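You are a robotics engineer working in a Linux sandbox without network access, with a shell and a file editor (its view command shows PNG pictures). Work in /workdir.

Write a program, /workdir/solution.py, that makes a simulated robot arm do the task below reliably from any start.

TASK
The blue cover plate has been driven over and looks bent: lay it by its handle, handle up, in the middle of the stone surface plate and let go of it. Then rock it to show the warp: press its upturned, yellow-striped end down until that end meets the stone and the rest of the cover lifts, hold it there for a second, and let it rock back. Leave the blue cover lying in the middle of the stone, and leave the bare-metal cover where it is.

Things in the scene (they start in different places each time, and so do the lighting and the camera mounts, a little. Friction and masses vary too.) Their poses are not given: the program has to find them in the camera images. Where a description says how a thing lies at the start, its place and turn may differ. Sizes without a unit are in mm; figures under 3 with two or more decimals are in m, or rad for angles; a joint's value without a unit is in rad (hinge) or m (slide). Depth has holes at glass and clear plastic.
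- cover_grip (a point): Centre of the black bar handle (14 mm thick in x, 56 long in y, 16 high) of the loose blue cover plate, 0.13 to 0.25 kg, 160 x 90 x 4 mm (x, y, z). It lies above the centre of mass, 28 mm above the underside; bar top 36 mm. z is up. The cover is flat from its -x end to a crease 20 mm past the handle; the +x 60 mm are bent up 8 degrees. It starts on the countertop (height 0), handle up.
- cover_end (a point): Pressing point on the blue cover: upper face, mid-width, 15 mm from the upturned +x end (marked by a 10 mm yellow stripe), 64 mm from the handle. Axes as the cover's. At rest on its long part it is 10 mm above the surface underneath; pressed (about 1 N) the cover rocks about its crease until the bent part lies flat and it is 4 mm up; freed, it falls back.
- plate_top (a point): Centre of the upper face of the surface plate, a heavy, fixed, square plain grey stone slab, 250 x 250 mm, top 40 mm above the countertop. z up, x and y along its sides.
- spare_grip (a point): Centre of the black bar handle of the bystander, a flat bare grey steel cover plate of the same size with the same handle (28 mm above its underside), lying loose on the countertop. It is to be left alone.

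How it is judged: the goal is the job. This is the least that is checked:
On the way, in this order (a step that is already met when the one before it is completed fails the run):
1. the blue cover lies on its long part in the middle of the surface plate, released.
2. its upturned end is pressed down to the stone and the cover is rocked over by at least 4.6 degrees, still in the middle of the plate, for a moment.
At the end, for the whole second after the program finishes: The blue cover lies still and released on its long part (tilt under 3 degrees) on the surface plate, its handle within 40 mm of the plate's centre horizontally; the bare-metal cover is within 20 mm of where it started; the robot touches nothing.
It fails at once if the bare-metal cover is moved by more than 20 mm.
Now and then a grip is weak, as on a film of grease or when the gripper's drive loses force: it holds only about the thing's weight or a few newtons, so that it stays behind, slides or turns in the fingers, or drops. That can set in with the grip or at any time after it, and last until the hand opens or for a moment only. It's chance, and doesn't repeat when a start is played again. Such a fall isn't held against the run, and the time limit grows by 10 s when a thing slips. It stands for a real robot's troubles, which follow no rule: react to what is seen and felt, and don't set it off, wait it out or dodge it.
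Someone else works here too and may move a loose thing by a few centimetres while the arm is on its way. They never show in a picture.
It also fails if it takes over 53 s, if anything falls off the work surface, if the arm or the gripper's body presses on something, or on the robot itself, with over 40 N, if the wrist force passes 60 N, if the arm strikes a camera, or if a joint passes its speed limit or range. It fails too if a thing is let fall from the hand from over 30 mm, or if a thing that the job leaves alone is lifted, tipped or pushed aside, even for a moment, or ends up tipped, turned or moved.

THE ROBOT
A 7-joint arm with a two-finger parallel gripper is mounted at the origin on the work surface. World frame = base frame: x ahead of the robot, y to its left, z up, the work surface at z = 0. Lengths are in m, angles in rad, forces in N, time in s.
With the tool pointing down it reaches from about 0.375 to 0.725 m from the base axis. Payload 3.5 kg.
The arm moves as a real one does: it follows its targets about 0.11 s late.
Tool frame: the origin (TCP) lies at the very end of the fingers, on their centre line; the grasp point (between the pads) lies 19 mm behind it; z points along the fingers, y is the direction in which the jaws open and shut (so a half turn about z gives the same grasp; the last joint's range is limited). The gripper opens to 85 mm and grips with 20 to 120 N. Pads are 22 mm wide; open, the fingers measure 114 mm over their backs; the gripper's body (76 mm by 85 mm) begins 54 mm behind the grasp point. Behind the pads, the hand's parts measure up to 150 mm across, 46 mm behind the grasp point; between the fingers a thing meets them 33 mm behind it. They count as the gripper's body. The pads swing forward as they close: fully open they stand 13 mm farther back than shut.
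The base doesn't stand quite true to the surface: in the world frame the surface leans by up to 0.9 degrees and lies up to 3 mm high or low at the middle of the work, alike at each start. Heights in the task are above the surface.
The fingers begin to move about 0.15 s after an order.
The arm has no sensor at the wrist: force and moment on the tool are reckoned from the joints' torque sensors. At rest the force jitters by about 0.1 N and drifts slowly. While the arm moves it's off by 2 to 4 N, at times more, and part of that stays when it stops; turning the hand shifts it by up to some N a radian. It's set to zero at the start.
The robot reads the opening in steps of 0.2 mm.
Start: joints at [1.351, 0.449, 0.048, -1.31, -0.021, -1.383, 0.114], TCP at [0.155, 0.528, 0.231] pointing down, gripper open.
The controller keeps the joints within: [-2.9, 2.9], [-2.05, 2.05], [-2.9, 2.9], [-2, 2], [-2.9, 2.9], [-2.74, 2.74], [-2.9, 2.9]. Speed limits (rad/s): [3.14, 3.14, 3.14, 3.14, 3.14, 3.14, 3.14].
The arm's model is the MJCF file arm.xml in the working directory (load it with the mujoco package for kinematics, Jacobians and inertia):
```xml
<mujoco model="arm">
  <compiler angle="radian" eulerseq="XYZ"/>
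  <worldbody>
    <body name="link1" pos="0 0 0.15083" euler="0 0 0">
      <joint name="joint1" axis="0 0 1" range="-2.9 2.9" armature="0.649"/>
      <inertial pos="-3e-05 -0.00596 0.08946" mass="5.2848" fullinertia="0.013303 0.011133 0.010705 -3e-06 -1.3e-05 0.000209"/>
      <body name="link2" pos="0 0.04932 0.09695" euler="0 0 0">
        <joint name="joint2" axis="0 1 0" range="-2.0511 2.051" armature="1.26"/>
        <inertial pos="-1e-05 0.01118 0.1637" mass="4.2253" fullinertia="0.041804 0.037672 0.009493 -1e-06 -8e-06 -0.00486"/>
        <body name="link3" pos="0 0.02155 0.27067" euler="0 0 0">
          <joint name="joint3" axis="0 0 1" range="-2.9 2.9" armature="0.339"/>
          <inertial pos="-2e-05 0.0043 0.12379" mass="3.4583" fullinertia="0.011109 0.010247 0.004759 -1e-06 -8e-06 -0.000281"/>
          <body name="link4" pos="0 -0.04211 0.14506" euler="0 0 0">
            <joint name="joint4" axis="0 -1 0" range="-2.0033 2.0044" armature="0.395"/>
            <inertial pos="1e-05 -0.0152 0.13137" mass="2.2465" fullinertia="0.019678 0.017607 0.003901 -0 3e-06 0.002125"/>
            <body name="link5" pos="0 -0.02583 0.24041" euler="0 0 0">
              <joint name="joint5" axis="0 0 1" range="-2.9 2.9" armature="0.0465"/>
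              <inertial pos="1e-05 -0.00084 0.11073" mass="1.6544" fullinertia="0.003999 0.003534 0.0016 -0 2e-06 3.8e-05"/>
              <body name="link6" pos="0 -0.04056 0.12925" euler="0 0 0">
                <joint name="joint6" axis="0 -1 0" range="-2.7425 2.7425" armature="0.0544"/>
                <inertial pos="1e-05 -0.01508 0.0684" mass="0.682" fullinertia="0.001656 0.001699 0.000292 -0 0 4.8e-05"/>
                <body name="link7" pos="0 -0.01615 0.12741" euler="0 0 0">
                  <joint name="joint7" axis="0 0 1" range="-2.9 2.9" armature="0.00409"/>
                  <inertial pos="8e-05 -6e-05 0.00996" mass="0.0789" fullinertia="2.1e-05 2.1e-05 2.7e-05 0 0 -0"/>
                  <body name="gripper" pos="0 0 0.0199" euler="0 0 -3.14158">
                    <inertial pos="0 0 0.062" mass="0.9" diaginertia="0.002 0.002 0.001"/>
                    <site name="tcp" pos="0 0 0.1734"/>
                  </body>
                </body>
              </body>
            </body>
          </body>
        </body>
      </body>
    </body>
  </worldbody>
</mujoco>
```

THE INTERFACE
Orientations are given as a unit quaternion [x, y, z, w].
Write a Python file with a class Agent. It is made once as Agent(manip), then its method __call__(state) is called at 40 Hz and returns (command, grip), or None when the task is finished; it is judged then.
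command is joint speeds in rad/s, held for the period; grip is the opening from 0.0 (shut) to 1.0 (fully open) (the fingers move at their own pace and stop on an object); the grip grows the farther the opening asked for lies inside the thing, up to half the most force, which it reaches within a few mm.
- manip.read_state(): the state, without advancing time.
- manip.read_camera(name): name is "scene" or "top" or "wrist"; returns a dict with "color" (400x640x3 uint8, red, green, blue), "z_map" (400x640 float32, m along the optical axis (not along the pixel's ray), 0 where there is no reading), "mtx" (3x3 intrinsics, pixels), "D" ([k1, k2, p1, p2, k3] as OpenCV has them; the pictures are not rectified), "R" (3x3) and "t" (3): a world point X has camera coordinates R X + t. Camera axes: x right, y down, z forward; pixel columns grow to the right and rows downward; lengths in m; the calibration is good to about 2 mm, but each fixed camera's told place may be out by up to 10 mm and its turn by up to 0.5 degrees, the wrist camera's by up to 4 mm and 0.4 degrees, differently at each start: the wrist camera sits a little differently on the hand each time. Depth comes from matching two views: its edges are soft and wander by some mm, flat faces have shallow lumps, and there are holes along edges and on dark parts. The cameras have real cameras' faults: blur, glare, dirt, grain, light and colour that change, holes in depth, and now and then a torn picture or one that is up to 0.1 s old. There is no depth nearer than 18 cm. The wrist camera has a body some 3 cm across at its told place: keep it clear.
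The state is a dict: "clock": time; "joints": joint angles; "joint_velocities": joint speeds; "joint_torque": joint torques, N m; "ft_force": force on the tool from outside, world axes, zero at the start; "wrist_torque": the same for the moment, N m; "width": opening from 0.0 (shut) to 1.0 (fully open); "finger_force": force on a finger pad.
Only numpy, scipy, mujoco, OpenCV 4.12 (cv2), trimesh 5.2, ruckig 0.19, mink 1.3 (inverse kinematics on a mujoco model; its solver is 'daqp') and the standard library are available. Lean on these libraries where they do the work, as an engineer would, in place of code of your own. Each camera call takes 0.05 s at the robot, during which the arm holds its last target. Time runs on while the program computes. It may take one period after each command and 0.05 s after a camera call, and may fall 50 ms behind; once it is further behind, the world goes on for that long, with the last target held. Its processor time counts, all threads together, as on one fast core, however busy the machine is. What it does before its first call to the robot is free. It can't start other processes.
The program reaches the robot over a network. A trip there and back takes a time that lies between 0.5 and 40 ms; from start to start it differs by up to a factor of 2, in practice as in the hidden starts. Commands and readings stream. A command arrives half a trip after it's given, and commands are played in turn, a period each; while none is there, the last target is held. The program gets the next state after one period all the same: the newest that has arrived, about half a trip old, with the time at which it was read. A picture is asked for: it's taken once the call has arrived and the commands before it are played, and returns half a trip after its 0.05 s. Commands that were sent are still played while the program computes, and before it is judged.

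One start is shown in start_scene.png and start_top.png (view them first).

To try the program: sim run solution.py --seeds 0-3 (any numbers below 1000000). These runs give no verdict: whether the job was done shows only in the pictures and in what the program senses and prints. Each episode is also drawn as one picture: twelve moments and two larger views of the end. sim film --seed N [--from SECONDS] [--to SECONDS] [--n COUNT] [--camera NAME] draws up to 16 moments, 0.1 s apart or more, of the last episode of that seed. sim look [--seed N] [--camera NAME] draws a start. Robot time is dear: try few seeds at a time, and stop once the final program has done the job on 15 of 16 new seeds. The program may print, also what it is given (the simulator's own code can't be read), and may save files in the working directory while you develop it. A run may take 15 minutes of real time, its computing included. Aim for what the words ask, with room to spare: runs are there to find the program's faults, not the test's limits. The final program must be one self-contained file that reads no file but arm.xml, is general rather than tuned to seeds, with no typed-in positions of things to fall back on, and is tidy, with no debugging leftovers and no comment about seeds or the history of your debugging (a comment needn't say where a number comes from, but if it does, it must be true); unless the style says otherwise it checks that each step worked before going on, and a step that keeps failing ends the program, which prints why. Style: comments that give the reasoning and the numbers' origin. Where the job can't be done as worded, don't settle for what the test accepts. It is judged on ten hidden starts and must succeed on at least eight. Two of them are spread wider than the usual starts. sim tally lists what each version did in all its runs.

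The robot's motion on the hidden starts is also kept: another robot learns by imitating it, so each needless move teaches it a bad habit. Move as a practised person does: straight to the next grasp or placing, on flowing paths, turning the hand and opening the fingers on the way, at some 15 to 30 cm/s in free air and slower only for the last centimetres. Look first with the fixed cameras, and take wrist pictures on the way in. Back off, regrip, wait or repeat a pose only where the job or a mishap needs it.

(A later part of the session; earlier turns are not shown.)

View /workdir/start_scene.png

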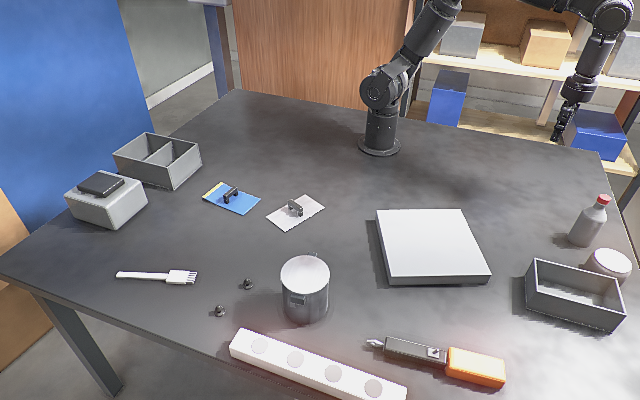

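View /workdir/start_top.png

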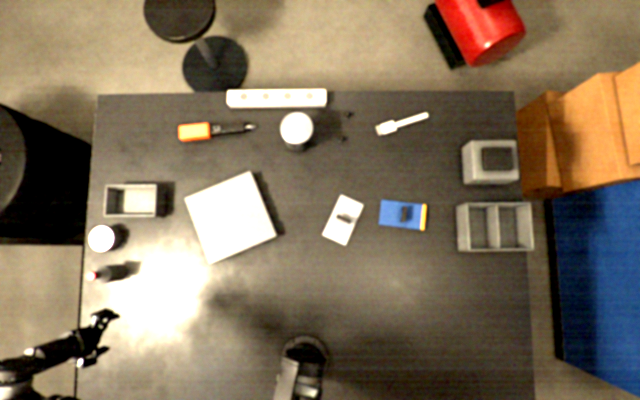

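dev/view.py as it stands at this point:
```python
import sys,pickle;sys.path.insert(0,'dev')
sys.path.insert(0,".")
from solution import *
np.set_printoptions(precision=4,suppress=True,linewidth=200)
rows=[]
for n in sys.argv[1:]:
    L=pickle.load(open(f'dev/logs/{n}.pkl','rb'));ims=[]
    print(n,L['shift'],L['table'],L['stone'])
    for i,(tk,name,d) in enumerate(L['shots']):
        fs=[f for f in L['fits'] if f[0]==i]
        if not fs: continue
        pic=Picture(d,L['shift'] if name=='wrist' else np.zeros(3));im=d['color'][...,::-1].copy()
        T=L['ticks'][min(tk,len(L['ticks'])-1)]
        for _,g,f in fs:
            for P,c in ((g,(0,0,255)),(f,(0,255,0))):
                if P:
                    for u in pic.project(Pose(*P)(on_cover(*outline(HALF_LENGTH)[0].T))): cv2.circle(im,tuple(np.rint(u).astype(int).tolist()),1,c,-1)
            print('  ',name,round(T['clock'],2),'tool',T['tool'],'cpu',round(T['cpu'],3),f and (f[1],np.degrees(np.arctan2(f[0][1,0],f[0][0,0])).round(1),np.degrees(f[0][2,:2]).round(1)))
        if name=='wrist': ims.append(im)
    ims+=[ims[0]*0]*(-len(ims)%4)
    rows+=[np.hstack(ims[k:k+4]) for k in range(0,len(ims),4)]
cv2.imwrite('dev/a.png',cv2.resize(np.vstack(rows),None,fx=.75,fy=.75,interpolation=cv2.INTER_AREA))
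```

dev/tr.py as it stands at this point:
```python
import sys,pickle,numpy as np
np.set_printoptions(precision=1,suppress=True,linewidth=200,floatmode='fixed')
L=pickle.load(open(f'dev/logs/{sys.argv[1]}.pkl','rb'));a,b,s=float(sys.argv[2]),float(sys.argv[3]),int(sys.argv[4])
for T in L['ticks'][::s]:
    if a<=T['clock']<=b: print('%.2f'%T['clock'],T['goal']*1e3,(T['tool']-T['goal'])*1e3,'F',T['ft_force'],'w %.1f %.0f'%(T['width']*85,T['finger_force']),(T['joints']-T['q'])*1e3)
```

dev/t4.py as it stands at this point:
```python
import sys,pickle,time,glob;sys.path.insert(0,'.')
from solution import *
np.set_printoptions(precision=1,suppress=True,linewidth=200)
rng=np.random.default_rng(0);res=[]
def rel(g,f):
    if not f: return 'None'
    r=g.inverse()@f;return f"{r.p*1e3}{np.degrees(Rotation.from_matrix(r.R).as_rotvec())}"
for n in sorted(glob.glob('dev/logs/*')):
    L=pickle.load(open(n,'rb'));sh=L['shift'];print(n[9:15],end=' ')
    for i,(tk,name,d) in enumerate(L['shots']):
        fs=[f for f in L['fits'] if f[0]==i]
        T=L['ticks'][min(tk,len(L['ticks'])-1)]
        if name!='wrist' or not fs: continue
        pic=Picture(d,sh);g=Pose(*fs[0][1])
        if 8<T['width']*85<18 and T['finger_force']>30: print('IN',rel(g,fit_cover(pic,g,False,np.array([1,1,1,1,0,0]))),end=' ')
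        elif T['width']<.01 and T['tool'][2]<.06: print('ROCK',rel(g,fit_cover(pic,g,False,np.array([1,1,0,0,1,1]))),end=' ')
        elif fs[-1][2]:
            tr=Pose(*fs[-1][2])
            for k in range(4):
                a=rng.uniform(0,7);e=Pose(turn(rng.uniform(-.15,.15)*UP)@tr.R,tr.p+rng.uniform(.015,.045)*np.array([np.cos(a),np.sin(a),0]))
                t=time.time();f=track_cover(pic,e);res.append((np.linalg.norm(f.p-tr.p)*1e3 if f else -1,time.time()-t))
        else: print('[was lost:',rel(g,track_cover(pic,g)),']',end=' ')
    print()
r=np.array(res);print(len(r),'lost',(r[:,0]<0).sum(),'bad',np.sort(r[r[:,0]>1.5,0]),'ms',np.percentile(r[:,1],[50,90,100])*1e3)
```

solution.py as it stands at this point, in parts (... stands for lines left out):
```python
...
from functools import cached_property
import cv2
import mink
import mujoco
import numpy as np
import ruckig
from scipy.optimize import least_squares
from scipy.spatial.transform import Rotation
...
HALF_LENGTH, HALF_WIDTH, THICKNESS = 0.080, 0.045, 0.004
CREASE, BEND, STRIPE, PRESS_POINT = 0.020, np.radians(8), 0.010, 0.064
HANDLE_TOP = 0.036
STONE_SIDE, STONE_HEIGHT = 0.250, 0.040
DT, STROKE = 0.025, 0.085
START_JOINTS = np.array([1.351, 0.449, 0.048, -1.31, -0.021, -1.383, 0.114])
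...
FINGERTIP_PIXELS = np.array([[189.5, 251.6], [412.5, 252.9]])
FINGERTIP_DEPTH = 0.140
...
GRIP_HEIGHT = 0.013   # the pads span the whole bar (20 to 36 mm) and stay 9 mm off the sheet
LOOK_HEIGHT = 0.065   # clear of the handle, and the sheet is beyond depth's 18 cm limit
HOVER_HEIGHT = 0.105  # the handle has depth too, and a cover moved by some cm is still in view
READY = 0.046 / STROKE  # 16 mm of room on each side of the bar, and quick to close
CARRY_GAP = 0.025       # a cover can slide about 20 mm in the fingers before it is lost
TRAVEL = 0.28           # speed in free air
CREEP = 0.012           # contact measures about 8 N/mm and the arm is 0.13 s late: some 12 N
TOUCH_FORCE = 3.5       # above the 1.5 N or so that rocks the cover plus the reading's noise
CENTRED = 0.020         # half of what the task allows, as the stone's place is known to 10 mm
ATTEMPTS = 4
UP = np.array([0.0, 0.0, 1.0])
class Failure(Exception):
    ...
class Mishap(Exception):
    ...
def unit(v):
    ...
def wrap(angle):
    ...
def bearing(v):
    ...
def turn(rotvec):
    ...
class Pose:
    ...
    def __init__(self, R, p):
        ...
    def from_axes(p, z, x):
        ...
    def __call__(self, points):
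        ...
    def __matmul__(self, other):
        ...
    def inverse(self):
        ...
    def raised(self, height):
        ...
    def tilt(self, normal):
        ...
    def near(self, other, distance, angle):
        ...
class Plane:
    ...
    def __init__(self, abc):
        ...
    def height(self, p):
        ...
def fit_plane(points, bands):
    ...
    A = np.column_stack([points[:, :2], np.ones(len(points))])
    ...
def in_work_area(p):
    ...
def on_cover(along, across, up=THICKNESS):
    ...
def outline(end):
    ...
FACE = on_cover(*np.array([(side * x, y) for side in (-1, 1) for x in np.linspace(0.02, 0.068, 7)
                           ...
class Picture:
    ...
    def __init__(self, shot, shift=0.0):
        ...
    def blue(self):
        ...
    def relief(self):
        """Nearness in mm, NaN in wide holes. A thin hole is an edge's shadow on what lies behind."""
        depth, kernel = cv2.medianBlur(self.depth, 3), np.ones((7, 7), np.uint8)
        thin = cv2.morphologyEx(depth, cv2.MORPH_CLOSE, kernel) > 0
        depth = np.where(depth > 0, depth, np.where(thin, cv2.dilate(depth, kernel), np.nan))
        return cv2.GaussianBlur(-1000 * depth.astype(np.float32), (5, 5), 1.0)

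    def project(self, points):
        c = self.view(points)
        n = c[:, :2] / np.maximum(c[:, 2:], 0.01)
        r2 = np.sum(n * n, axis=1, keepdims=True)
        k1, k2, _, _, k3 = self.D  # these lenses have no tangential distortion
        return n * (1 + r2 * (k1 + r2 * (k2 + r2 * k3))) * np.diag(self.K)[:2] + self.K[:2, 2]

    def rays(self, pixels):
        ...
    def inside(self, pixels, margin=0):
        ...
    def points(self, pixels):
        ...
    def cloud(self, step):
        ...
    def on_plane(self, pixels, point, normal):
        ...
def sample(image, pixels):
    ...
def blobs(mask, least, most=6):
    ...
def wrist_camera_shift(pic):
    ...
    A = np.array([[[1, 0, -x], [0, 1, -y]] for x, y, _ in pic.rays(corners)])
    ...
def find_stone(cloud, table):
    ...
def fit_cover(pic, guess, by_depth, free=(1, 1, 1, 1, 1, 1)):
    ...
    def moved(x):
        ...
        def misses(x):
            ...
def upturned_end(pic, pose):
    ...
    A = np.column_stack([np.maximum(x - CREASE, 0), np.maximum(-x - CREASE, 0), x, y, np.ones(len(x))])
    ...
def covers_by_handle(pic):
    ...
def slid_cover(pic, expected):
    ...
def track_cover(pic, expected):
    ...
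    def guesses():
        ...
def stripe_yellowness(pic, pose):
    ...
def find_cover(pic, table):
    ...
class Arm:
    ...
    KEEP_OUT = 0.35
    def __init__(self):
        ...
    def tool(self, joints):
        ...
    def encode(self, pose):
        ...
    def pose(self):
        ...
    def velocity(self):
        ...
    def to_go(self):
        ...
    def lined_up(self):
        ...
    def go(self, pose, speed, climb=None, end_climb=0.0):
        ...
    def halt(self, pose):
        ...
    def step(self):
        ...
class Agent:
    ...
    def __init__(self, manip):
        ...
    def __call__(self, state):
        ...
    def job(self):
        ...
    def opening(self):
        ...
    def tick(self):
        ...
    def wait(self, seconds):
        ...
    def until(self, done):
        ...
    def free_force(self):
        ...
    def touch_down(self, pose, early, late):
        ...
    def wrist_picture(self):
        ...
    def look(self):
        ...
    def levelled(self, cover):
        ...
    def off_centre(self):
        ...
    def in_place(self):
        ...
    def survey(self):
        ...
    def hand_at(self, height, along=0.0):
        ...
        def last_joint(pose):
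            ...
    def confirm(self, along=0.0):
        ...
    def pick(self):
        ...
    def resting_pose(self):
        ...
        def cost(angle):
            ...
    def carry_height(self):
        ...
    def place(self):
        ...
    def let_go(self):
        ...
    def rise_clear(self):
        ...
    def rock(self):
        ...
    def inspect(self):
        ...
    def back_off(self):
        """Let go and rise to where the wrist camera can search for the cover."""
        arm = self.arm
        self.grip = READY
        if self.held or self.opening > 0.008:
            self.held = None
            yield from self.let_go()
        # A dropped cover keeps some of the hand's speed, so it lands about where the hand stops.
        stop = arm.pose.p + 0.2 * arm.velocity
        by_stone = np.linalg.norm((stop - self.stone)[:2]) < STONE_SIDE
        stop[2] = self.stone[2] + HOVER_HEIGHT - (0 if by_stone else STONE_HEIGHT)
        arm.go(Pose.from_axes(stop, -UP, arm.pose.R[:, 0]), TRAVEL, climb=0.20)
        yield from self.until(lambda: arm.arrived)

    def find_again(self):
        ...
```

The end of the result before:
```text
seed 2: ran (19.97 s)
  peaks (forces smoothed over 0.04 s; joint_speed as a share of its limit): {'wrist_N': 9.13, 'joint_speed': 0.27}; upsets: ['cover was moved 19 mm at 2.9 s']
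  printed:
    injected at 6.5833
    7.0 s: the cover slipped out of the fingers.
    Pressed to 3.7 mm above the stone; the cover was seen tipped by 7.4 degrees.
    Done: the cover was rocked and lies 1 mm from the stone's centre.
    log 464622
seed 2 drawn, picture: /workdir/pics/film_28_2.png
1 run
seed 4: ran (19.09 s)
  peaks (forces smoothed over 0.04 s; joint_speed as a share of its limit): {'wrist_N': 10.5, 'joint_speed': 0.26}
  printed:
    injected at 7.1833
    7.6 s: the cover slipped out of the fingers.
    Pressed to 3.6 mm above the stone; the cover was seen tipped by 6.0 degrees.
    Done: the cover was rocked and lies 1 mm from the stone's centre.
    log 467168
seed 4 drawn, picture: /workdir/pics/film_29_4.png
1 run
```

```bash
cd /workdir; python dev/view.py 464622 467168| sed 's/np.float64//g;s/array//g';python dev/tr.py 464622 6.5 14 5 | cut -c1-80; sim film --seed 2 --from 6.4 --to 13.5 --n 12
```

View /workdir/pics/film_28_2.png

```text
464622 [0.0005 0.0023 0.0016] [0.0004 0.0144 0.    ] [0.6083 0.1826 0.0429]
   top 0.0 tool [0.1517 0.5286 0.2296] cpu 0.114 (([ 0.4796, -0.2372,  0.0053]), (22.9), ([-0.4, -2. ]))
   scene 0.0 tool [0.1517 0.5286 0.2296] cpu 0.114 (([ 0.4664, -0.2318, -0.0131]), (23.0), ([0.8, 1.9]))
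   wrist 2.98 tool [ 0.4295 -0.1185  0.1222] cpu 0.019 (([ 0.4898, -0.2484, -0.002 ]), (23.6), ([ 0.2, -0.2]))
   wrist 3.71 tool [ 0.4829 -0.2455  0.0698] cpu 0.022 (([ 0.49  , -0.2485, -0.002 ]), (22.9), ([0.2, 0.7]))
   wrist 7.81 tool [0.5954 0.1728 0.149 ] cpu 0.08 None
   wrist 7.81 tool [0.5954 0.1728 0.149 ] cpu 0.08 None
   scene 7.81 tool [0.5954 0.1728 0.149 ] cpu 0.08 (([ 0.5618, -0.0011, -0.0076]), (10.4), ([0.6, 2.4]))
   wrist 8.46 tool [0.5855 0.116  0.1328] cpu 0.028 (([ 0.5664, -0.009 , -0.0001]), (10.6), ([0.1, 0.4]))
   wrist 9.22 tool [ 0.5679 -0.0029  0.0717] cpu 0.019 (([ 0.5667, -0.0094,  0.0001]), (10.4), ([0.2, 0.6]))
   wrist 11.94 tool [0.6048 0.1675 0.0904] cpu 0.022 (([0.6051, 0.168 , 0.0761]), (10.6), ([0.5, 0.8]))
   wrist 14.47 tool [0.6582 0.1921 0.1095] cpu 0.027 (([0.6094, 0.1829, 0.042 ]), (10.4), ([-0. ,  0.7]))
   wrist 16.89 tool [0.6726 0.1947 0.0458] cpu 0.025 (([0.6087, 0.1831, 0.0449]), (10.3), ([-7.2,  0.8]))
   wrist 18.62 tool [0.6723 0.1947 0.1064] cpu 0.021 (([0.6095, 0.1829, 0.042 ]), (10.3), ([-0.1,  0.5]))
467168 [-0.0002 -0.0021  0.0023] [-0.0056  0.0101  0.0035] [0.5138 0.1911 0.0425]
   top 0.0 tool [0.1517 0.5286 0.2296] cpu 0.101 (([ 0.4705, -0.2917, -0.0108]), (78.7), ([0.4, 0.4]))
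   scene 0.0 tool [0.1517 0.5286 0.2296] cpu 0.101 (([ 0.4745, -0.2944,  0.0025]), (78.3), ([1.7, 1.4]))
   wrist 3.17 tool [ 0.4315 -0.1767  0.1207] cpu 0.022 (([ 0.479 , -0.2894, -0.0021]), (79.6), ([0.6, 0.3]))
   wrist 3.91 tool [ 0.4744 -0.2859  0.0688] cpu 0.023 (([ 0.479 , -0.2905, -0.0021]), (79.5), ([0.7, 0.1]))
   wrist 8.28 tool [0.5138 0.2043 0.1451] cpu 0.067 None
   wrist 8.28 tool [0.5138 0.2043 0.1451] cpu 0.067 (([0.5062, 0.1214, 0.0416]), (80.0), ([0.9, 0.2]))
   wrist 8.28 tool [0.5138 0.2043 0.1451] cpu 0.067 (([0.5065, 0.1216, 0.0415]), (80.0), ([0.8, 0.5]))
   wrist 9.11 tool [0.5074 0.1247 0.1074] cpu 0.028 (([0.5058, 0.1212, 0.0418]), (79.9), ([0.8, 0.4]))
   wrist 11.11 tool [0.5107 0.1755 0.0903] cpu 0.021 (([0.5105, 0.1764, 0.0756]), (80.1), ([0.7, 1.1]))
   wrist 13.56 tool [0.5211 0.2428 0.1086] cpu 0.024 (([0.5147, 0.1926, 0.0422]), (80.0), ([0.9, 0.1]))
   wrist 16.02 tool [0.5257 0.2558 0.0465] cpu 0.023 (([0.5144, 0.1914, 0.0452]), (79.9), ([-5.5,  0.4]))
   wrist 17.74 tool [0.5259 0.2559 0.1065] cpu 0.021 (([0.5146, 0.1922, 0.0423]), (80.4), ([0.9, 0.3]))
6.51 [554.5 -12.0  88.8] [ -8.2 -30.9   1.5] F [-2.4 -1.7 -1.7] w 12.7 62 [-54.9
6.63 [562.2  21.8  88.8] [ -8.3 -31.0   1.6] F [-2.2 -0.9 -1.5] w 12.7 62 [-53.2
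6.76 [569.9  55.6  88.8] [ -8.4 -31.0   1.6] F [-1.2 -1.2 -0.6] w 15.1 0 [-51.2 
6.88 [577.6  89.4  88.8] [ -8.2 -31.1   2.0] F [-0.8 -0.2 -0.0] w 23.0 0 [-49.0 
7.01 [585.3 123.1  88.8] [ -8.3 -31.0   2.1] F [-1.9 -1.5  0.7] w 4.8 0 [-46.7 -
7.13 [590.0 153.2  93.1] [ -5.6 -27.6  -2.0] F [-1.2  0.1  0.1] w 0.0 0 [-42.2 -
7.26 [591.3 173.0 109.2] [ -2.0 -17.3 -13.3] F [-2.2  0.3 -1.1] w 13.3 0 [-28.6 
7.38 [592.6 181.9 131.5] [ -1.9  -6.5 -20.3] F [-0.9  0.5 -0.8] w 31.9 0 [-12.2 
7.51 [594.0 180.0 146.1] [ -2.2   4.4 -15.5] F [-2.1 -0.2 -0.6] w 45.8 0 [  3.0 
7.63 [595.3 172.8 149.3] [-2.3 11.0 -4.6] F [-2.4  0.5 -0.3] w 46.0 0 [11.5  3.2
7.76 [596.4 170.3 149.3] [-1.7  5.3 -0.8] F [-2.3 -0.2  0.0] w 46.0 0 [ 5.1 -1.0
7.98 [596.2 169.3 149.0] [ 0.5 -0.1  0.9] F [-1.6 -0.7 -0.1] w 46.0 0 [-1.6 -0.6
8.11 [594.3 160.2 146.3] [ 1.8 10.4  3.5] F [-1.4  1.2  1.0] w 46.0 0 [ 12.4   6
8.23 [590.3 140.2 140.2] [ 3.7 20.8  5.7] F [-2.7  0.9  0.4] w 46.0 0 [ 26.7  15
8.36 [584.2 109.7 131.1] [ 5.8 30.2  8.7] F [-2.2  0.7  0.3] w 46.0 0 [ 41.2  19
8.54 [577.5  75.6 120.6] [ 3.1 18.1  6.6] F [-2.1 -0.5 -1.6] w 46.0 0 [ 27.5  10
8.67 [574.2  46.3 109.4] [ 3.8 29.2 10.7] F [-2.1  4.4  0.8] w 46.0 0 [ 45.7   2
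8.79 [572.5  27.3  98.1] [ 2.2 19.3 11.6] F [-0.8 -1.3  0.1] w 46.0 0 [ 32.4  -5
8.92 [570.7  13.5  86.9] [ 1.7 12.3 13.2] F [-1.0 -0.4 -0.3] w 46.0 0 [ 22.2 -10
9.04 [568.9  -0.0  75.6] [ 1.7 12.7 12.4] F [-2.3  0.3 -0.1] w 46.0 0 [ 23.0 -11
9.17 [567.1  -8.9  66.2] [ 1.7 10.1  9.8] F [-1.7 -1.4  0.0] w 46.0 0 [ 18.9  -8
9.34 [566.4  -9.9  64.9] [ 0.0 -1.5  1.2] F [-1.7 -1.5  0.3] w 46.0 0 [ 0.5 -0.1
9.47 [566.4  -9.8  60.6] [-0.1 -0.2  4.4] F [-2.1 -0.3  0.9] w 46.0 0 [ 1.7 -5.0
9.59 [566.5  -9.8  48.7] [ 0.3  2.4 11.3] F [-2.0  0.9  1.2] w 46.0 0 [  5.0 -14
9.72 [566.5  -9.7  36.2] [-0.0  1.4 12.0] F [-1.2  0.0  1.1] w 46.0 0 [  3.6 -16
9.84 [566.6  -9.7  23.7] [-0.1  0.7 11.9] F [-1.9  0.0  0.1] w 46.0 0 [  2.4 -16
9.97 [566.6  -9.6  14.2] [-0.2  0.4  9.0] F [-1.7 -0.8  0.2] w 46.0 0 [  1.6 -12
10.09 [566.7  -9.6  13.1] [-0.4  0.2  1.5] F [-1.2 -0.0 -1.2] w 46.0 0 [ 1.1 -2.
10.22 [566.7  -9.6  13.1] [-0.0  0.1  0.2] F [-1.4 -0.3 -0.5] w 46.0 0 [ 1.0  0.
10.34 [566.7  -9.6  13.1] [0.0 0.2 0.0] F [-1.5 -0.4 -0.6] w 32.8 0 [ 1.0  0.3 -
10.47 [566.7  -9.6  13.1] [-0.2  0.1 -0.1] F [-6.9 -0.7  0.5] w 14.1 0 [ 0.9  0.
10.59 [566.7  -9.6  15.7] [ 0.3  0.1 -2.6] F [-2.0 -0.5  8.0] w 12.7 63 [ 1.0  4
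10.72 [566.7  -9.6  29.4] [  0.1   0.2 -15.2] F [-1.1 -0.1 -4.3] w 12.7 61 [ 0.7
10.84 [566.7  -9.6  53.1] [ -3.1   0.1 -25.0] F [-2.6 -1.0 -3.7] w 12.7 61 [  0.
10.97 [566.8  -9.1  75.8] [ -1.4  -0.3 -23.8] F [-1.5  0.1 -2.1] w 12.7 61 [  0.
11.09 [568.3  -2.1  87.5] [ -2.0  -7.1 -13.5] F [-1.3 -0.2 -1.3] w 12.7 61 [-11.
11.22 [572.2  15.8  89.0] [ -4.7 -21.6  -3.1] F [-2.0 -2.4 -1.1] w 12.7 61 [-32.
11.34 [578.4  44.4  89.0] [ -6.0 -29.1   1.0] F [-1.5 -1.2 -2.4] w 12.7 61 [-46.
11.47 [585.7  78.5  89.0] [ -7.1 -33.7   1.5] F [-1.5 -1.6 -2.5] w 12.7 61 [-52.
11.59 [593.2 112.7  89.0] [ -7.2 -33.5   1.6] F [-1.3  0.1 -2.6] w 12.7 61 [-50.
11.72 [600.2 145.0  89.0] [ -7.2 -29.6   1.6] F [-1.0 -0.2 -2.2] w 12.7 61 [-42.
11.84 [605.2 168.0  89.0] [ -4.9 -20.0   1.5] F [-1.4  0.5 -3.1] w 12.7 61 [-28.
12.02 [607.7 180.1  88.8] [-1.3 -3.3  1.4] F [-0.9  1.0 -2.6] w 12.7 61 [ -6.4 -
12.14 [607.9 182.5  82.6] [-0.4 -0.2  6.6] F [-1.9  0.5 -2.5] w 12.7 61 [ -3.0 -
12.27 [608.1 182.5  70.3] [-0.6  0.8 12.8] F [-2.2 -0.7 -1.5] w 12.7 61 [ -0.6 -
12.39 [608.3 182.5  62.7] [0.6 0.5 8.4] F [-1.8 -0.3 -2.2] w 12.7 61 [ -0.9  -9.
12.52 [608.3 182.5  61.0] [0.0 0.1 2.3] F [-1.1 -0.4 -3.0] w 12.7 61 [-0.9 -2.5 
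12.64 [608.3 182.5  59.5] [0.2 0.1 1.8] F [-2.2 -0.8 -2.0] w 12.7 61 [-0.7 -2.0 
12.77 [608.3 182.5  58.0] [0.1 0.2 1.8] F [-2.0 -0.5 -1.9] w 12.7 61 [-0.4 -2.1 
12.89 [608.3 182.5  56.5] [0.0 0.2 1.7] F [-2.3 -0.4 -1.9] w 12.7 61 [-0.2 -2.1 
13.02 [608.3 182.5  55.0] [-0.0  0.2  1.6] F [-2.1 -0.4 -2.1] w 12.7 61 [-0.1 -2
13.14 [608.3 182.5  53.5] [-0.0  0.2  1.6] F [-2.0 -0.8 -1.3] w 12.7 62 [-0.0 -1
13.27 [608.3 182.5  53.9] [-0.0  0.2  1.0] F [-2.3 -0.0  6.5] w 12.7 63 [ 0.2 -1
13.39 [608.3 182.5  54.9] [-0.0  0.2  0.0] F [-2.0 -0.1  5.4] w 12.7 62 [ 0.3 -0
13.52 [608.3 182.5  54.9] [-0.1  0.2 -0.2] F [-2.6 -0.9  0.4] w 15.1 0 [ 0.2 -0.
13.64 [608.3 182.5  57.5] [-0.2  0.0 -2.7] F [-1.8 -0.4  0.6] w 33.4 0 [ 0.1  2.
13.77 [608.3 182.5  71.2] [ -2.0  -0.6 -15.6] F [-1.1 -0.4 -2.2] w 46.0 0 [  0.2
13.89 [608.3 182.5  91.5] [ -1.8  -0.4 -21.8] F [-1.8 -0.0 -0.7] w 46.0 0 [  0.5
picture: /workdir/pics/part_0_2.png
```

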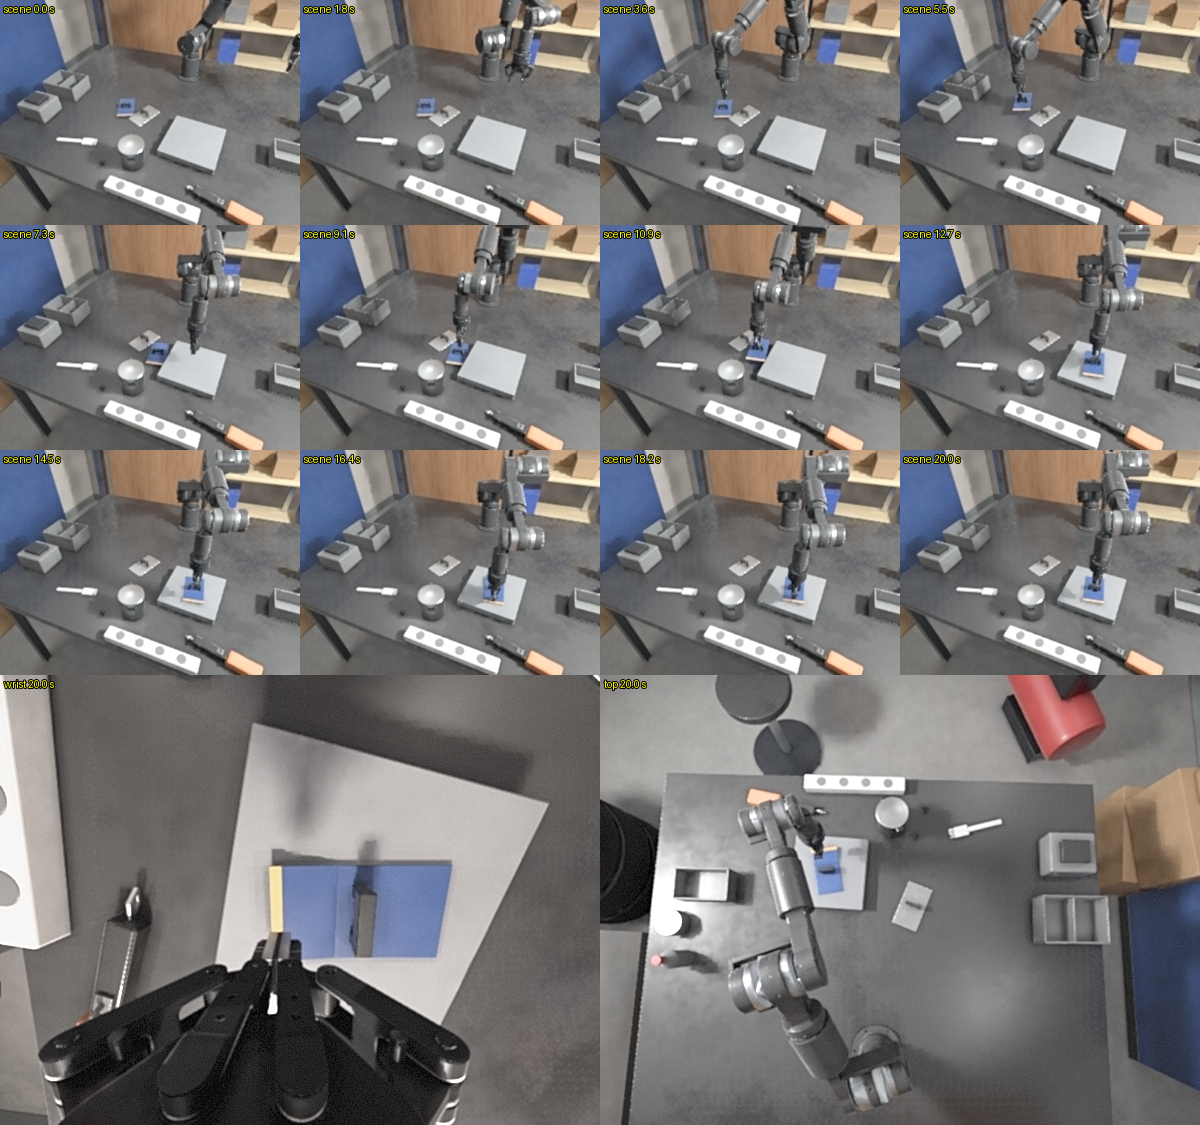

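```bash
cd /workdir; python - <<'E'
s=open('solution.py').read()
a=s.index("        # A dropped cover keeps");b=s.index("        by_stone")
s=s[:a]+"        stop = arm.pose.p + 0.25 * arm.velocity  # the braking distance from full speed\n"+s[b:]
open('solution.py','w').write(s)
E
for p in "0.205 3" "0.37 1" "0.215 4"; do set -- $p; (cat solution.py dev/log.py dev/inject.py; echo "DROP_AT=$1") > dev/try.py; sim run dev/try.py --seeds $2; done; python dev/view.py $(ls -t dev/logs | head -3 | cut -c1-6)| sed 's/np.float64//g;s/array//g'
```

View /workdir/dev/a.png

```text
seed 3: ran (22.44 s)
  peaks (forces smoothed over 0.04 s; joint_speed as a share of its limit): {'wrist_N': 11.1, 'joint_speed': 0.36}; upsets: ['cover was moved 25 mm at 2.6 s']
  printed:
    5.4 s: the cover slipped out of the fingers.
    injected at 9.3583
    9.8 s: the cover slipped out of the fingers.
    Pressed to 4.3 mm above the stone; the cover was seen tipped by 6.3 degrees.
    Done: the cover was rocked and lies 2 mm from the stone's centre.
    log 472886
seed 3 drawn, picture: /workdir/pics/film_30_3.png
1 run
seed 1: ran (19.77 s)
  peaks (forces smoothed over 0.04 s; joint_speed as a share of its limit): {'wrist_N': 14.52, 'joint_speed': 0.23}
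  printed:
    injected at 6.3333
    6.8 s: the cover slipped out of the fingers.
    Pressed to 4.4 mm above the stone; the cover was seen tipped by 7.3 degrees.
    Done: the cover was rocked and lies 0 mm from the stone's centre.
    log 475410
seed 1 drawn, picture: /workdir/pics/film_31_1.png
1 run
seed 4: stopped at 10.07 s: the program stopped with an error, or used up its computing time (10.07 s)
  peaks (forces smoothed over 0.04 s; joint_speed as a share of its limit): {'wrist_N': 10.5, 'joint_speed': 0.34}
  printed:
    Traceback (most recent call last):
      File "/workdir/dev/try.py", line 894, in __call__
        r = super().__call__(st)
      File "/workdir/dev/try.py", line 879, in __call__
        r = super().__call__(st)
      File "/workdir/dev/try.py", line 547, in __call__
        return self.arm.step(), self.grip
               ~~~~~~~~~~~~~^^
      File "/workdir/dev/try.py", line 514, in step
        self.arrived = self.otg.update(self.plan, self.out) != ruckig.Result.Working
                       ~~~~~~~~~~~~~~~^^^^^^^^^^^^^^^^^^^^^
    ruckig.RuckigError: 
    [ruckig] error in step 2 in dof: 5 for t sync: 0.000000 input: 
    inp.current_position = [0.4847768763326806, 0.000252533192486098, 0.1337664025483372, -0.1816040704991521, 0.3576545773795424, -0.09212154726932924]
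    inp.current_velocity = [0, 6.938893903907228e-18, -2.081668171172169e-17, 0, -9.974659986866644e-18, 5.586186530920889e-16]
    inp.current_acceleration = [0, 0, 0, 0, 0, -1.110223024625157e-15]
    inp.target_position = [0.4847768763326806, 0.000252533192486106, 0.1337664025483372, -0.1816040704991521, 0.3576545773795424, -0.09212154726932945]
    inp.target_velocity = [0, 0, 0, 0, 0, 0]
    inp.target_acceleration = [0, 0, 0, 0, 0, 0]
    inp.max_velocity = [0.1060660171804977, 0.1060660171754666, 0.15, 1.2, 0.5, 0.5]
    inp.max_acceleration = [0.7, 0.7, 0.8, 3, 2, 2]
    inp.max_jerk = [6, 6, 8, 20, 15, 15]
    inp.max_position = [inf, inf, inf, inf, inf, inf]
    inp.min_position = [-inf, -inf, -inf, -inf, -inf, -inf]
    
    injected at 6.9333
    7.4 s: the cover slipped out of the fingers.
    log 477101
seed 4 drawn, picture: /workdir/pics/film_32_4.png
1 run
477101 [-0.0002 -0.0021  0.0023] [-0.0056  0.0101  0.0035] [0.5138 0.1911 0.0425]
   top 0.0 tool [0.1517 0.5286 0.2296] cpu 0.116 (([ 0.4705, -0.2917, -0.0108]), (78.7), ([0.4, 0.4]))
   scene 0.0 tool [0.1517 0.5286 0.2296] cpu 0.116 (([ 0.4745, -0.2944,  0.0025]), (78.3), ([1.7, 1.4]))
   wrist 3.17 tool [ 0.4315 -0.1767  0.1207] cpu 0.027 (([ 0.479 , -0.2894, -0.0021]), (79.6), ([0.6, 0.3]))
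   wrist 3.91 tool [ 0.4744 -0.2859  0.0688] cpu 0.021 (([ 0.479 , -0.2905, -0.0021]), (79.5), ([0.7, 0.1]))
   wrist 8.03 tool [0.5101 0.1985 0.1455] cpu 0.092 None
   wrist 8.03 tool [0.5101 0.1985 0.1455] cpu 0.092 None
   scene 8.03 tool [0.5101 0.1985 0.1455] cpu 0.092 (([0.4986, 0.037 , 0.0358]), (79.9), ([20.6, -1.5]))
   wrist 8.76 tool [0.5007 0.1217 0.1423] cpu 0.048 None
   wrist 8.76 tool [0.5007 0.1217 0.1423] cpu 0.048 None
   wrist 9.41 tool [0.494  0.0155 0.1057] cpu 0.061 None
   wrist 9.41 tool [0.494  0.0155 0.1057] cpu 0.061 None
   wrist 9.41 tool [0.494  0.0155 0.1057] cpu 0.061 None
   wrist 10.01 tool [0.4892 0.0025 0.1319] cpu 0.059 None
   wrist 10.01 tool [0.4892 0.0025 0.1319] cpu 0.059 None
   wrist 10.01 tool [0.4892 0.0025 0.1319] cpu 0.059 None
475410 [-0.003   0.0011 -0.0003] [-0.0023  0.0155  0.0029] [0.6195 0.1779 0.0442]
   top 0.0 tool [0.1517 0.5286 0.2296] cpu 0.115 (([ 0.5531, -0.2737, -0.0108]), (-108.9), ([-0.1,  0. ]))
   scene 0.0 tool [0.1517 0.5286 0.2296] cpu 0.115 (([ 0.5623, -0.2894, -0.0139]), (-108.8), ([-0.5, -1.3]))
   wrist 3.28 tool [ 0.505  -0.1738  0.1125] cpu 0.026 (([ 0.5587, -0.2894, -0.0035]), (-108.5), ([-0.4, -0.2]))
   wrist 3.91 tool [ 0.5523 -0.2864  0.0691] cpu 0.028 (([ 0.5586, -0.2895, -0.0029]), (-108.4), ([-0.4, -0.7]))
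   wrist 7.43 tool [0.5978 0.0313 0.1476] cpu 0.033 None
   wrist 7.43 tool [0.5978 0.0313 0.1476] cpu 0.033 (([ 0.59  , -0.1039,  0.001 ]), (-111.4), ([ 0.6, -2.5]))
   wrist 7.86 tool [0.5983 0.011  0.1451] cpu 0.026 (([ 0.5898, -0.1045,  0.0008]), (-111.8), ([-0.3, -3.6]))
   wrist 8.67 tool [ 0.5936 -0.1033  0.0795] cpu 0.025 (([ 0.5894, -0.1047,  0.0012]), (-111.4), ([-0.5, -3.4]))
   wrist 11.64 tool [0.6142 0.1633 0.0961] cpu 0.02 (([0.6146, 0.1647, 0.0821]), (-111.2), ([-0.9, -1.1]))
   wrist 14.37 tool [0.6008 0.1291 0.1063] cpu 0.025 (([0.6195, 0.1785, 0.0415]), (-111.2), ([-0.7, -0.1]))
   wrist 16.72 tool [0.5964 0.1188 0.045 ] cpu 0.023 (([0.6192, 0.1791, 0.0443]), (-110.8), ([-8. , -0.4]))
   wrist 18.43 tool [0.5967 0.1191 0.1055] cpu 0.022 (([0.6193, 0.1784, 0.0416]), (-111.2), ([-0.6, -0.4]))
472886 [-0.     -0.0002 -0.002 ] [-0.0018  0.005  -0.    ] [0.5525 0.2473 0.0402]
   top 0.0 tool [0.1517 0.5286 0.2296] cpu 0.108 (([ 0.4643, -0.2833,  0.0025]), (40.4), ([-0.9, -2.2]))
   scene 0.0 tool [0.1517 0.5286 0.2296] cpu 0.108 (([ 0.4666, -0.277 , -0.0066]), (40.3), ([ 1.2, -0.5]))
   wrist 3.12 tool [ 0.4257 -0.1646  0.1225] cpu 0.044 None
   wrist 3.12 tool [ 0.4257 -0.1646  0.1225] cpu 0.044 (([ 0.4536, -0.2533, -0.0025]), (40.4), ([0.7, 0.6]))
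   wrist 3.78 tool [ 0.4507 -0.2534  0.0769] cpu 0.02 (([ 0.4539, -0.254 , -0.0021]), (40.3), ([0.8, 0.7]))
   wrist 5.83 tool [ 0.4533 -0.2526  0.1034] cpu 0.026 (([ 0.4517, -0.2516, -0.0021]), (40.3), ([0.7, 0.5]))
   wrist 6.08 tool [ 0.4542 -0.2519  0.1045] cpu 0.021 (([ 0.4518, -0.2516, -0.0021]), (40.4), ([0.6, 0.9]))
   wrist 10.46 tool [0.5461 0.2625 0.144 ] cpu 0.033 None
   wrist 10.46 tool [0.5461 0.2625 0.144 ] cpu 0.033 (([0.5264, 0.1024, 0.0317]), (41.3), ([11.1, 22.1]))
   wrist 11.13 tool [0.5441 0.1855 0.1362] cpu 0.023 (([0.5256, 0.0995, 0.0305]), (40.8), ([10.2, 21.7]))
   wrist 11.81 tool [0.537  0.0754 0.0965] cpu 0.026 (([0.5254, 0.0988, 0.0306]), (40.5), ([10.2, 21.9]))
   wrist 14.48 tool [0.5457 0.2333 0.1205] cpu 0.02 (([0.5456, 0.2349, 0.1062]), (41.0), ([1.1, 3.9]))
   wrist 16.99 tool [0.591  0.2781 0.1099] cpu 0.024 (([0.5538, 0.2484, 0.0424]), (40.4), ([0.6, 0.3]))
   wrist 19.39 tool [0.6025 0.2901 0.0468] cpu 0.018 (([0.5529, 0.2477, 0.0453]), (40.3), ([-6.2,  0.3]))
   wrist 21.09 tool [0.6026 0.2903 0.1068] cpu 0.02 (([0.5538, 0.2484, 0.0422]), (40.5), ([0.5, 0.5]))
```

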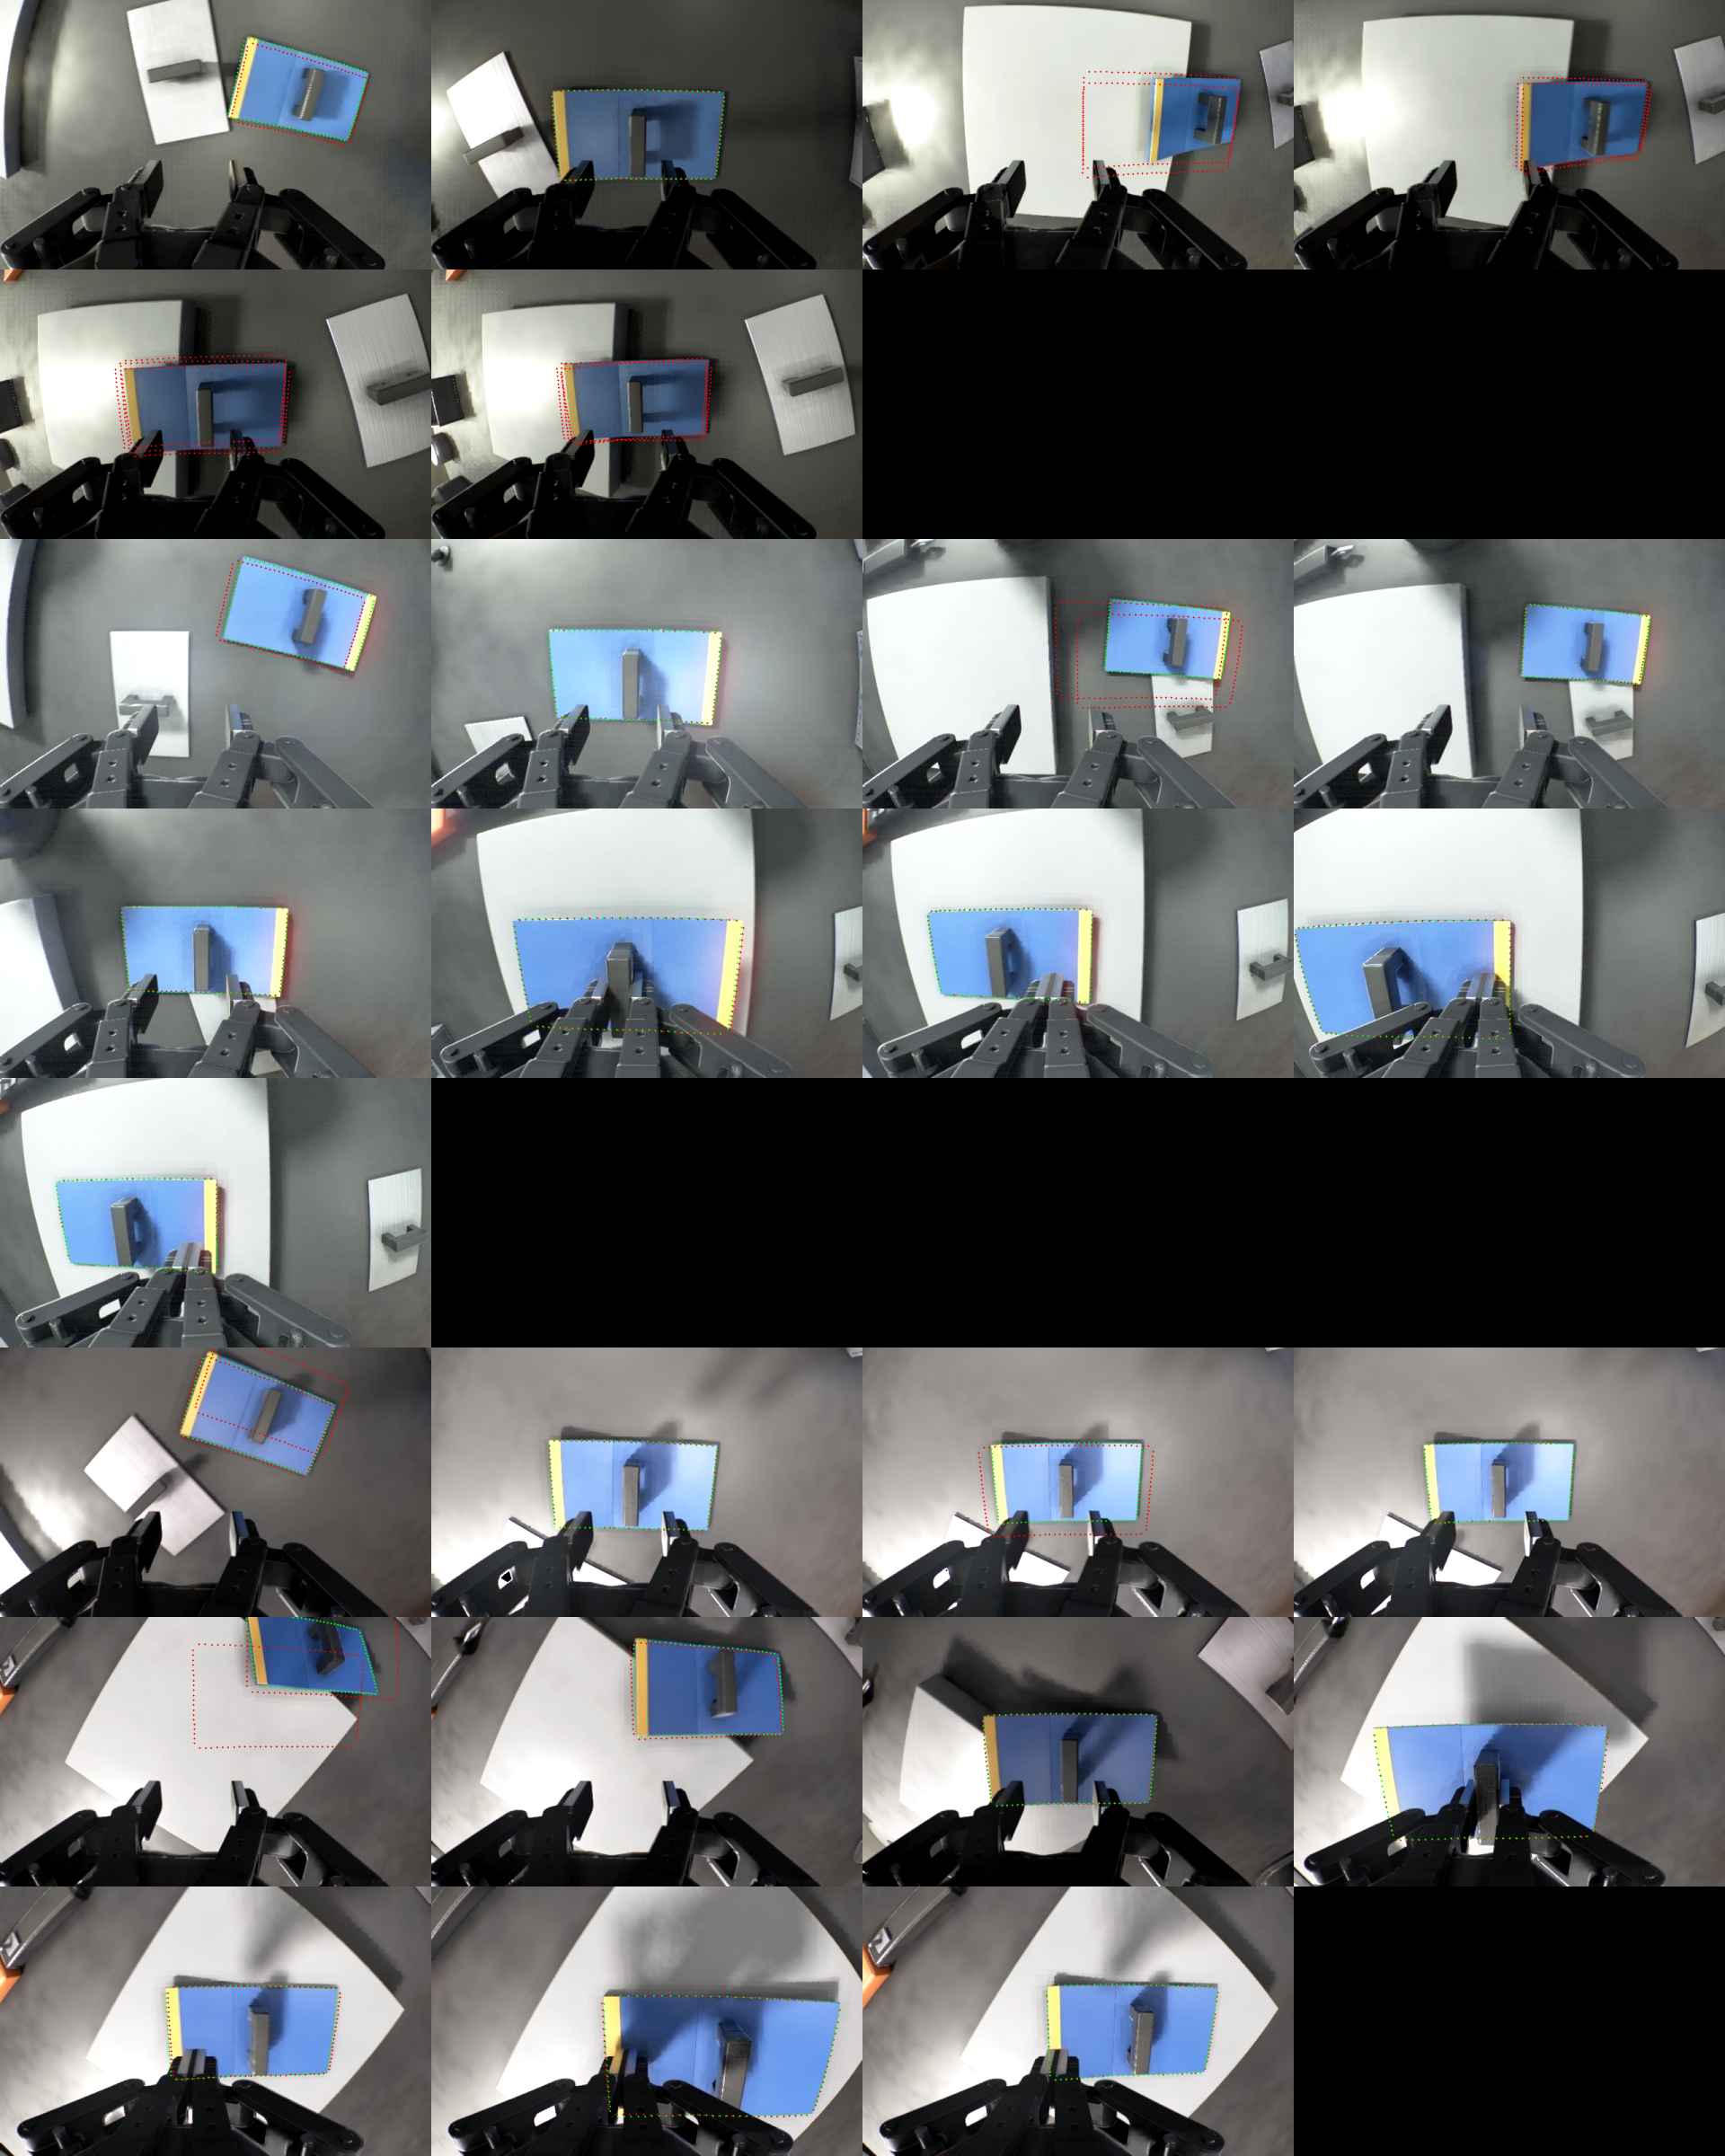

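```bash
cd /workdir; python - <<'E'
s=open('solution.py').read()
def rep(a,b):
    global s
    assert s.count(a)==1,a
    s=s.replace(a,b)
a=s.index('        """Nearness in mm');b=s.index("    def project")
s=s[:a]+'''        """Nearness in mm, with the holes along edges filled from behind; NaN in wider holes."""
        def narrower_than(rows, cols):
            return cv2.morphologyEx(depth, cv2.MORPH_CLOSE, np.ones((rows, cols), np.uint8)) > 0

        depth = cv2.medianBlur(self.depth, 3)
        depth = np.where((depth == 0) & narrower_than(7, 7), cv2.dilate(depth, np.ones((7, 7), np.uint8)), depth)
        # A high edge casts a stereo shadow on what lies to its left: some 35 px for a cover that
        # leans on the stone. The fingers' holes are over twice as wide.
        last_read = np.maximum.accumulate((depth > 0) * np.arange(depth.shape[1]), axis=1)
        depth = np.where(narrower_than(1, 41), np.take_along_axis(depth, last_read, axis=1), np.nan)
        return cv2.GaussianBlur(-1000 * depth.astype(np.float32), (5, 5), 1.0)

'''+s[b:]
rep("""            self.arrived = self.otg.update(self.plan, self.out) != ruckig.Result.Working
""","""            try:
                result = self.otg.update(self.plan, self.out)
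            except ruckig.RuckigError:  # rounding can defeat the synchronising of a vanishing move
                self.plan.per_dof_synchronization = [ruckig.Synchronization.No] * 6
                result = self.otg.update(self.plan, self.out)
            self.arrived = result != ruckig.Result.Working
""")
open('solution.py','w').write(s)
E
cat > dev/t5.py <<'E'
import sys,pickle,time,glob;sys.path.insert(0,'.')
from solution import *
np.set_printoptions(precision=4,suppress=True,linewidth=200)
L=pickle.load(open('dev/logs/477101.pkl','rb'))
for i,(tk,name,d) in enumerate(L['shots']):
    fs=[f for f in L['fits'] if f[0]==i]
    if name=='wrist' and fs:
        pic=Picture(d,L['shift']);f=track_cover(pic,Pose(*fs[0][1]));print(f and (f.p,np.degrees(f.R[2,:2])),len(list(covers_by_handle(pic))))
# fuzz the path generator
rng=np.random.default_rng(1);a=Arm();worst=0
for k in range(3000):
    u=rng.random()
    if u<.4: g=Pose(a.pose.R,a.pose.p+rng.normal(size=3)*10.**rng.integers(-17,-3))
    elif u<.6: g=a.goal
    else: g=Pose(turn(rng.normal(size=3)*[.1,.1,.5])@np.diag([1,-1,-1]),[rng.uniform(.43,.6),rng.uniform(-.3,.3),rng.uniform(.02,.15)])
    a.go(g,rng.choice([.1,.28]),climb=rng.choice([None,.012,.1,.2]))
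    for i in range(rng.choice([1,5,60])): worst=max(worst,np.abs(a.step()).max())
print('fuzz ok',worst)
E
python dev/t5.py; python dev/t4.py | tail -8
```

```text
(array([ 0.479 , -0.2894, -0.0021]), array([0.5995, 0.2754])) 1
(array([ 0.479 , -0.2905, -0.0022]), array([0.6936, 0.1087])) 1
None 0
(array([0.5015, 0.0406, 0.0301]), array([19.9718, -2.0799])) 0
(array([0.5008, 0.0388, 0.0294]), array([20.0055, -1.9689])) 1
(array([0.5007, 0.0388, 0.0296]), array([20.1214, -2.0238])) 1
fuzz ok 1.889323653243811
455676 IN [-1.  -0.2 -0.4][ 0.2 -0.   0. ] ROCK [-1.  -0.4  0. ][-0.  -0.9 -0. ] 
455870 IN [-1.  -0.2 -0.4][ 0.2 -0.   0. ] ROCK [-1.  -0.4  0. ][-0.  -0.9 -0. ] 
464622 [was lost: None ] IN [ 0.2  0.2 -1.3][-0.1  0.  -0. ] ROCK [-0.8  0.4  0. ][-0.  -0.6 -0.2] 
467168 IN [ 0.6  0.2 -1.4][ 0.7 -0.   0. ] ROCK [-1.3  0.   0. ][-0.  -2.  -0.2] 
472886 IN [ 0.6  0.4 -1.3][0.3 0.  0. ] ROCK [-1.3  0.   0. ][-0.  -1.7 -0.1] 
475410 IN [-1.2  0.1 -0.8][-0.2 -0.   0. ] ROCK [-0.6 -0.4 -0. ][ 0.  -0.7  0.4] 
477101 [was lost: None ] [was lost: [ 1.8 -2.1 -6.9][-0.1  0.7  1.6] ] [was lost: [-0.3 -1.7 -6.8][0.  0.6 1.6] ] [was lost: [-0.2 -1.6 -6.7][-0.   0.5  1.5] ] 
372 lost 1 bad [] ms [27.8 37.4 53.3]
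```

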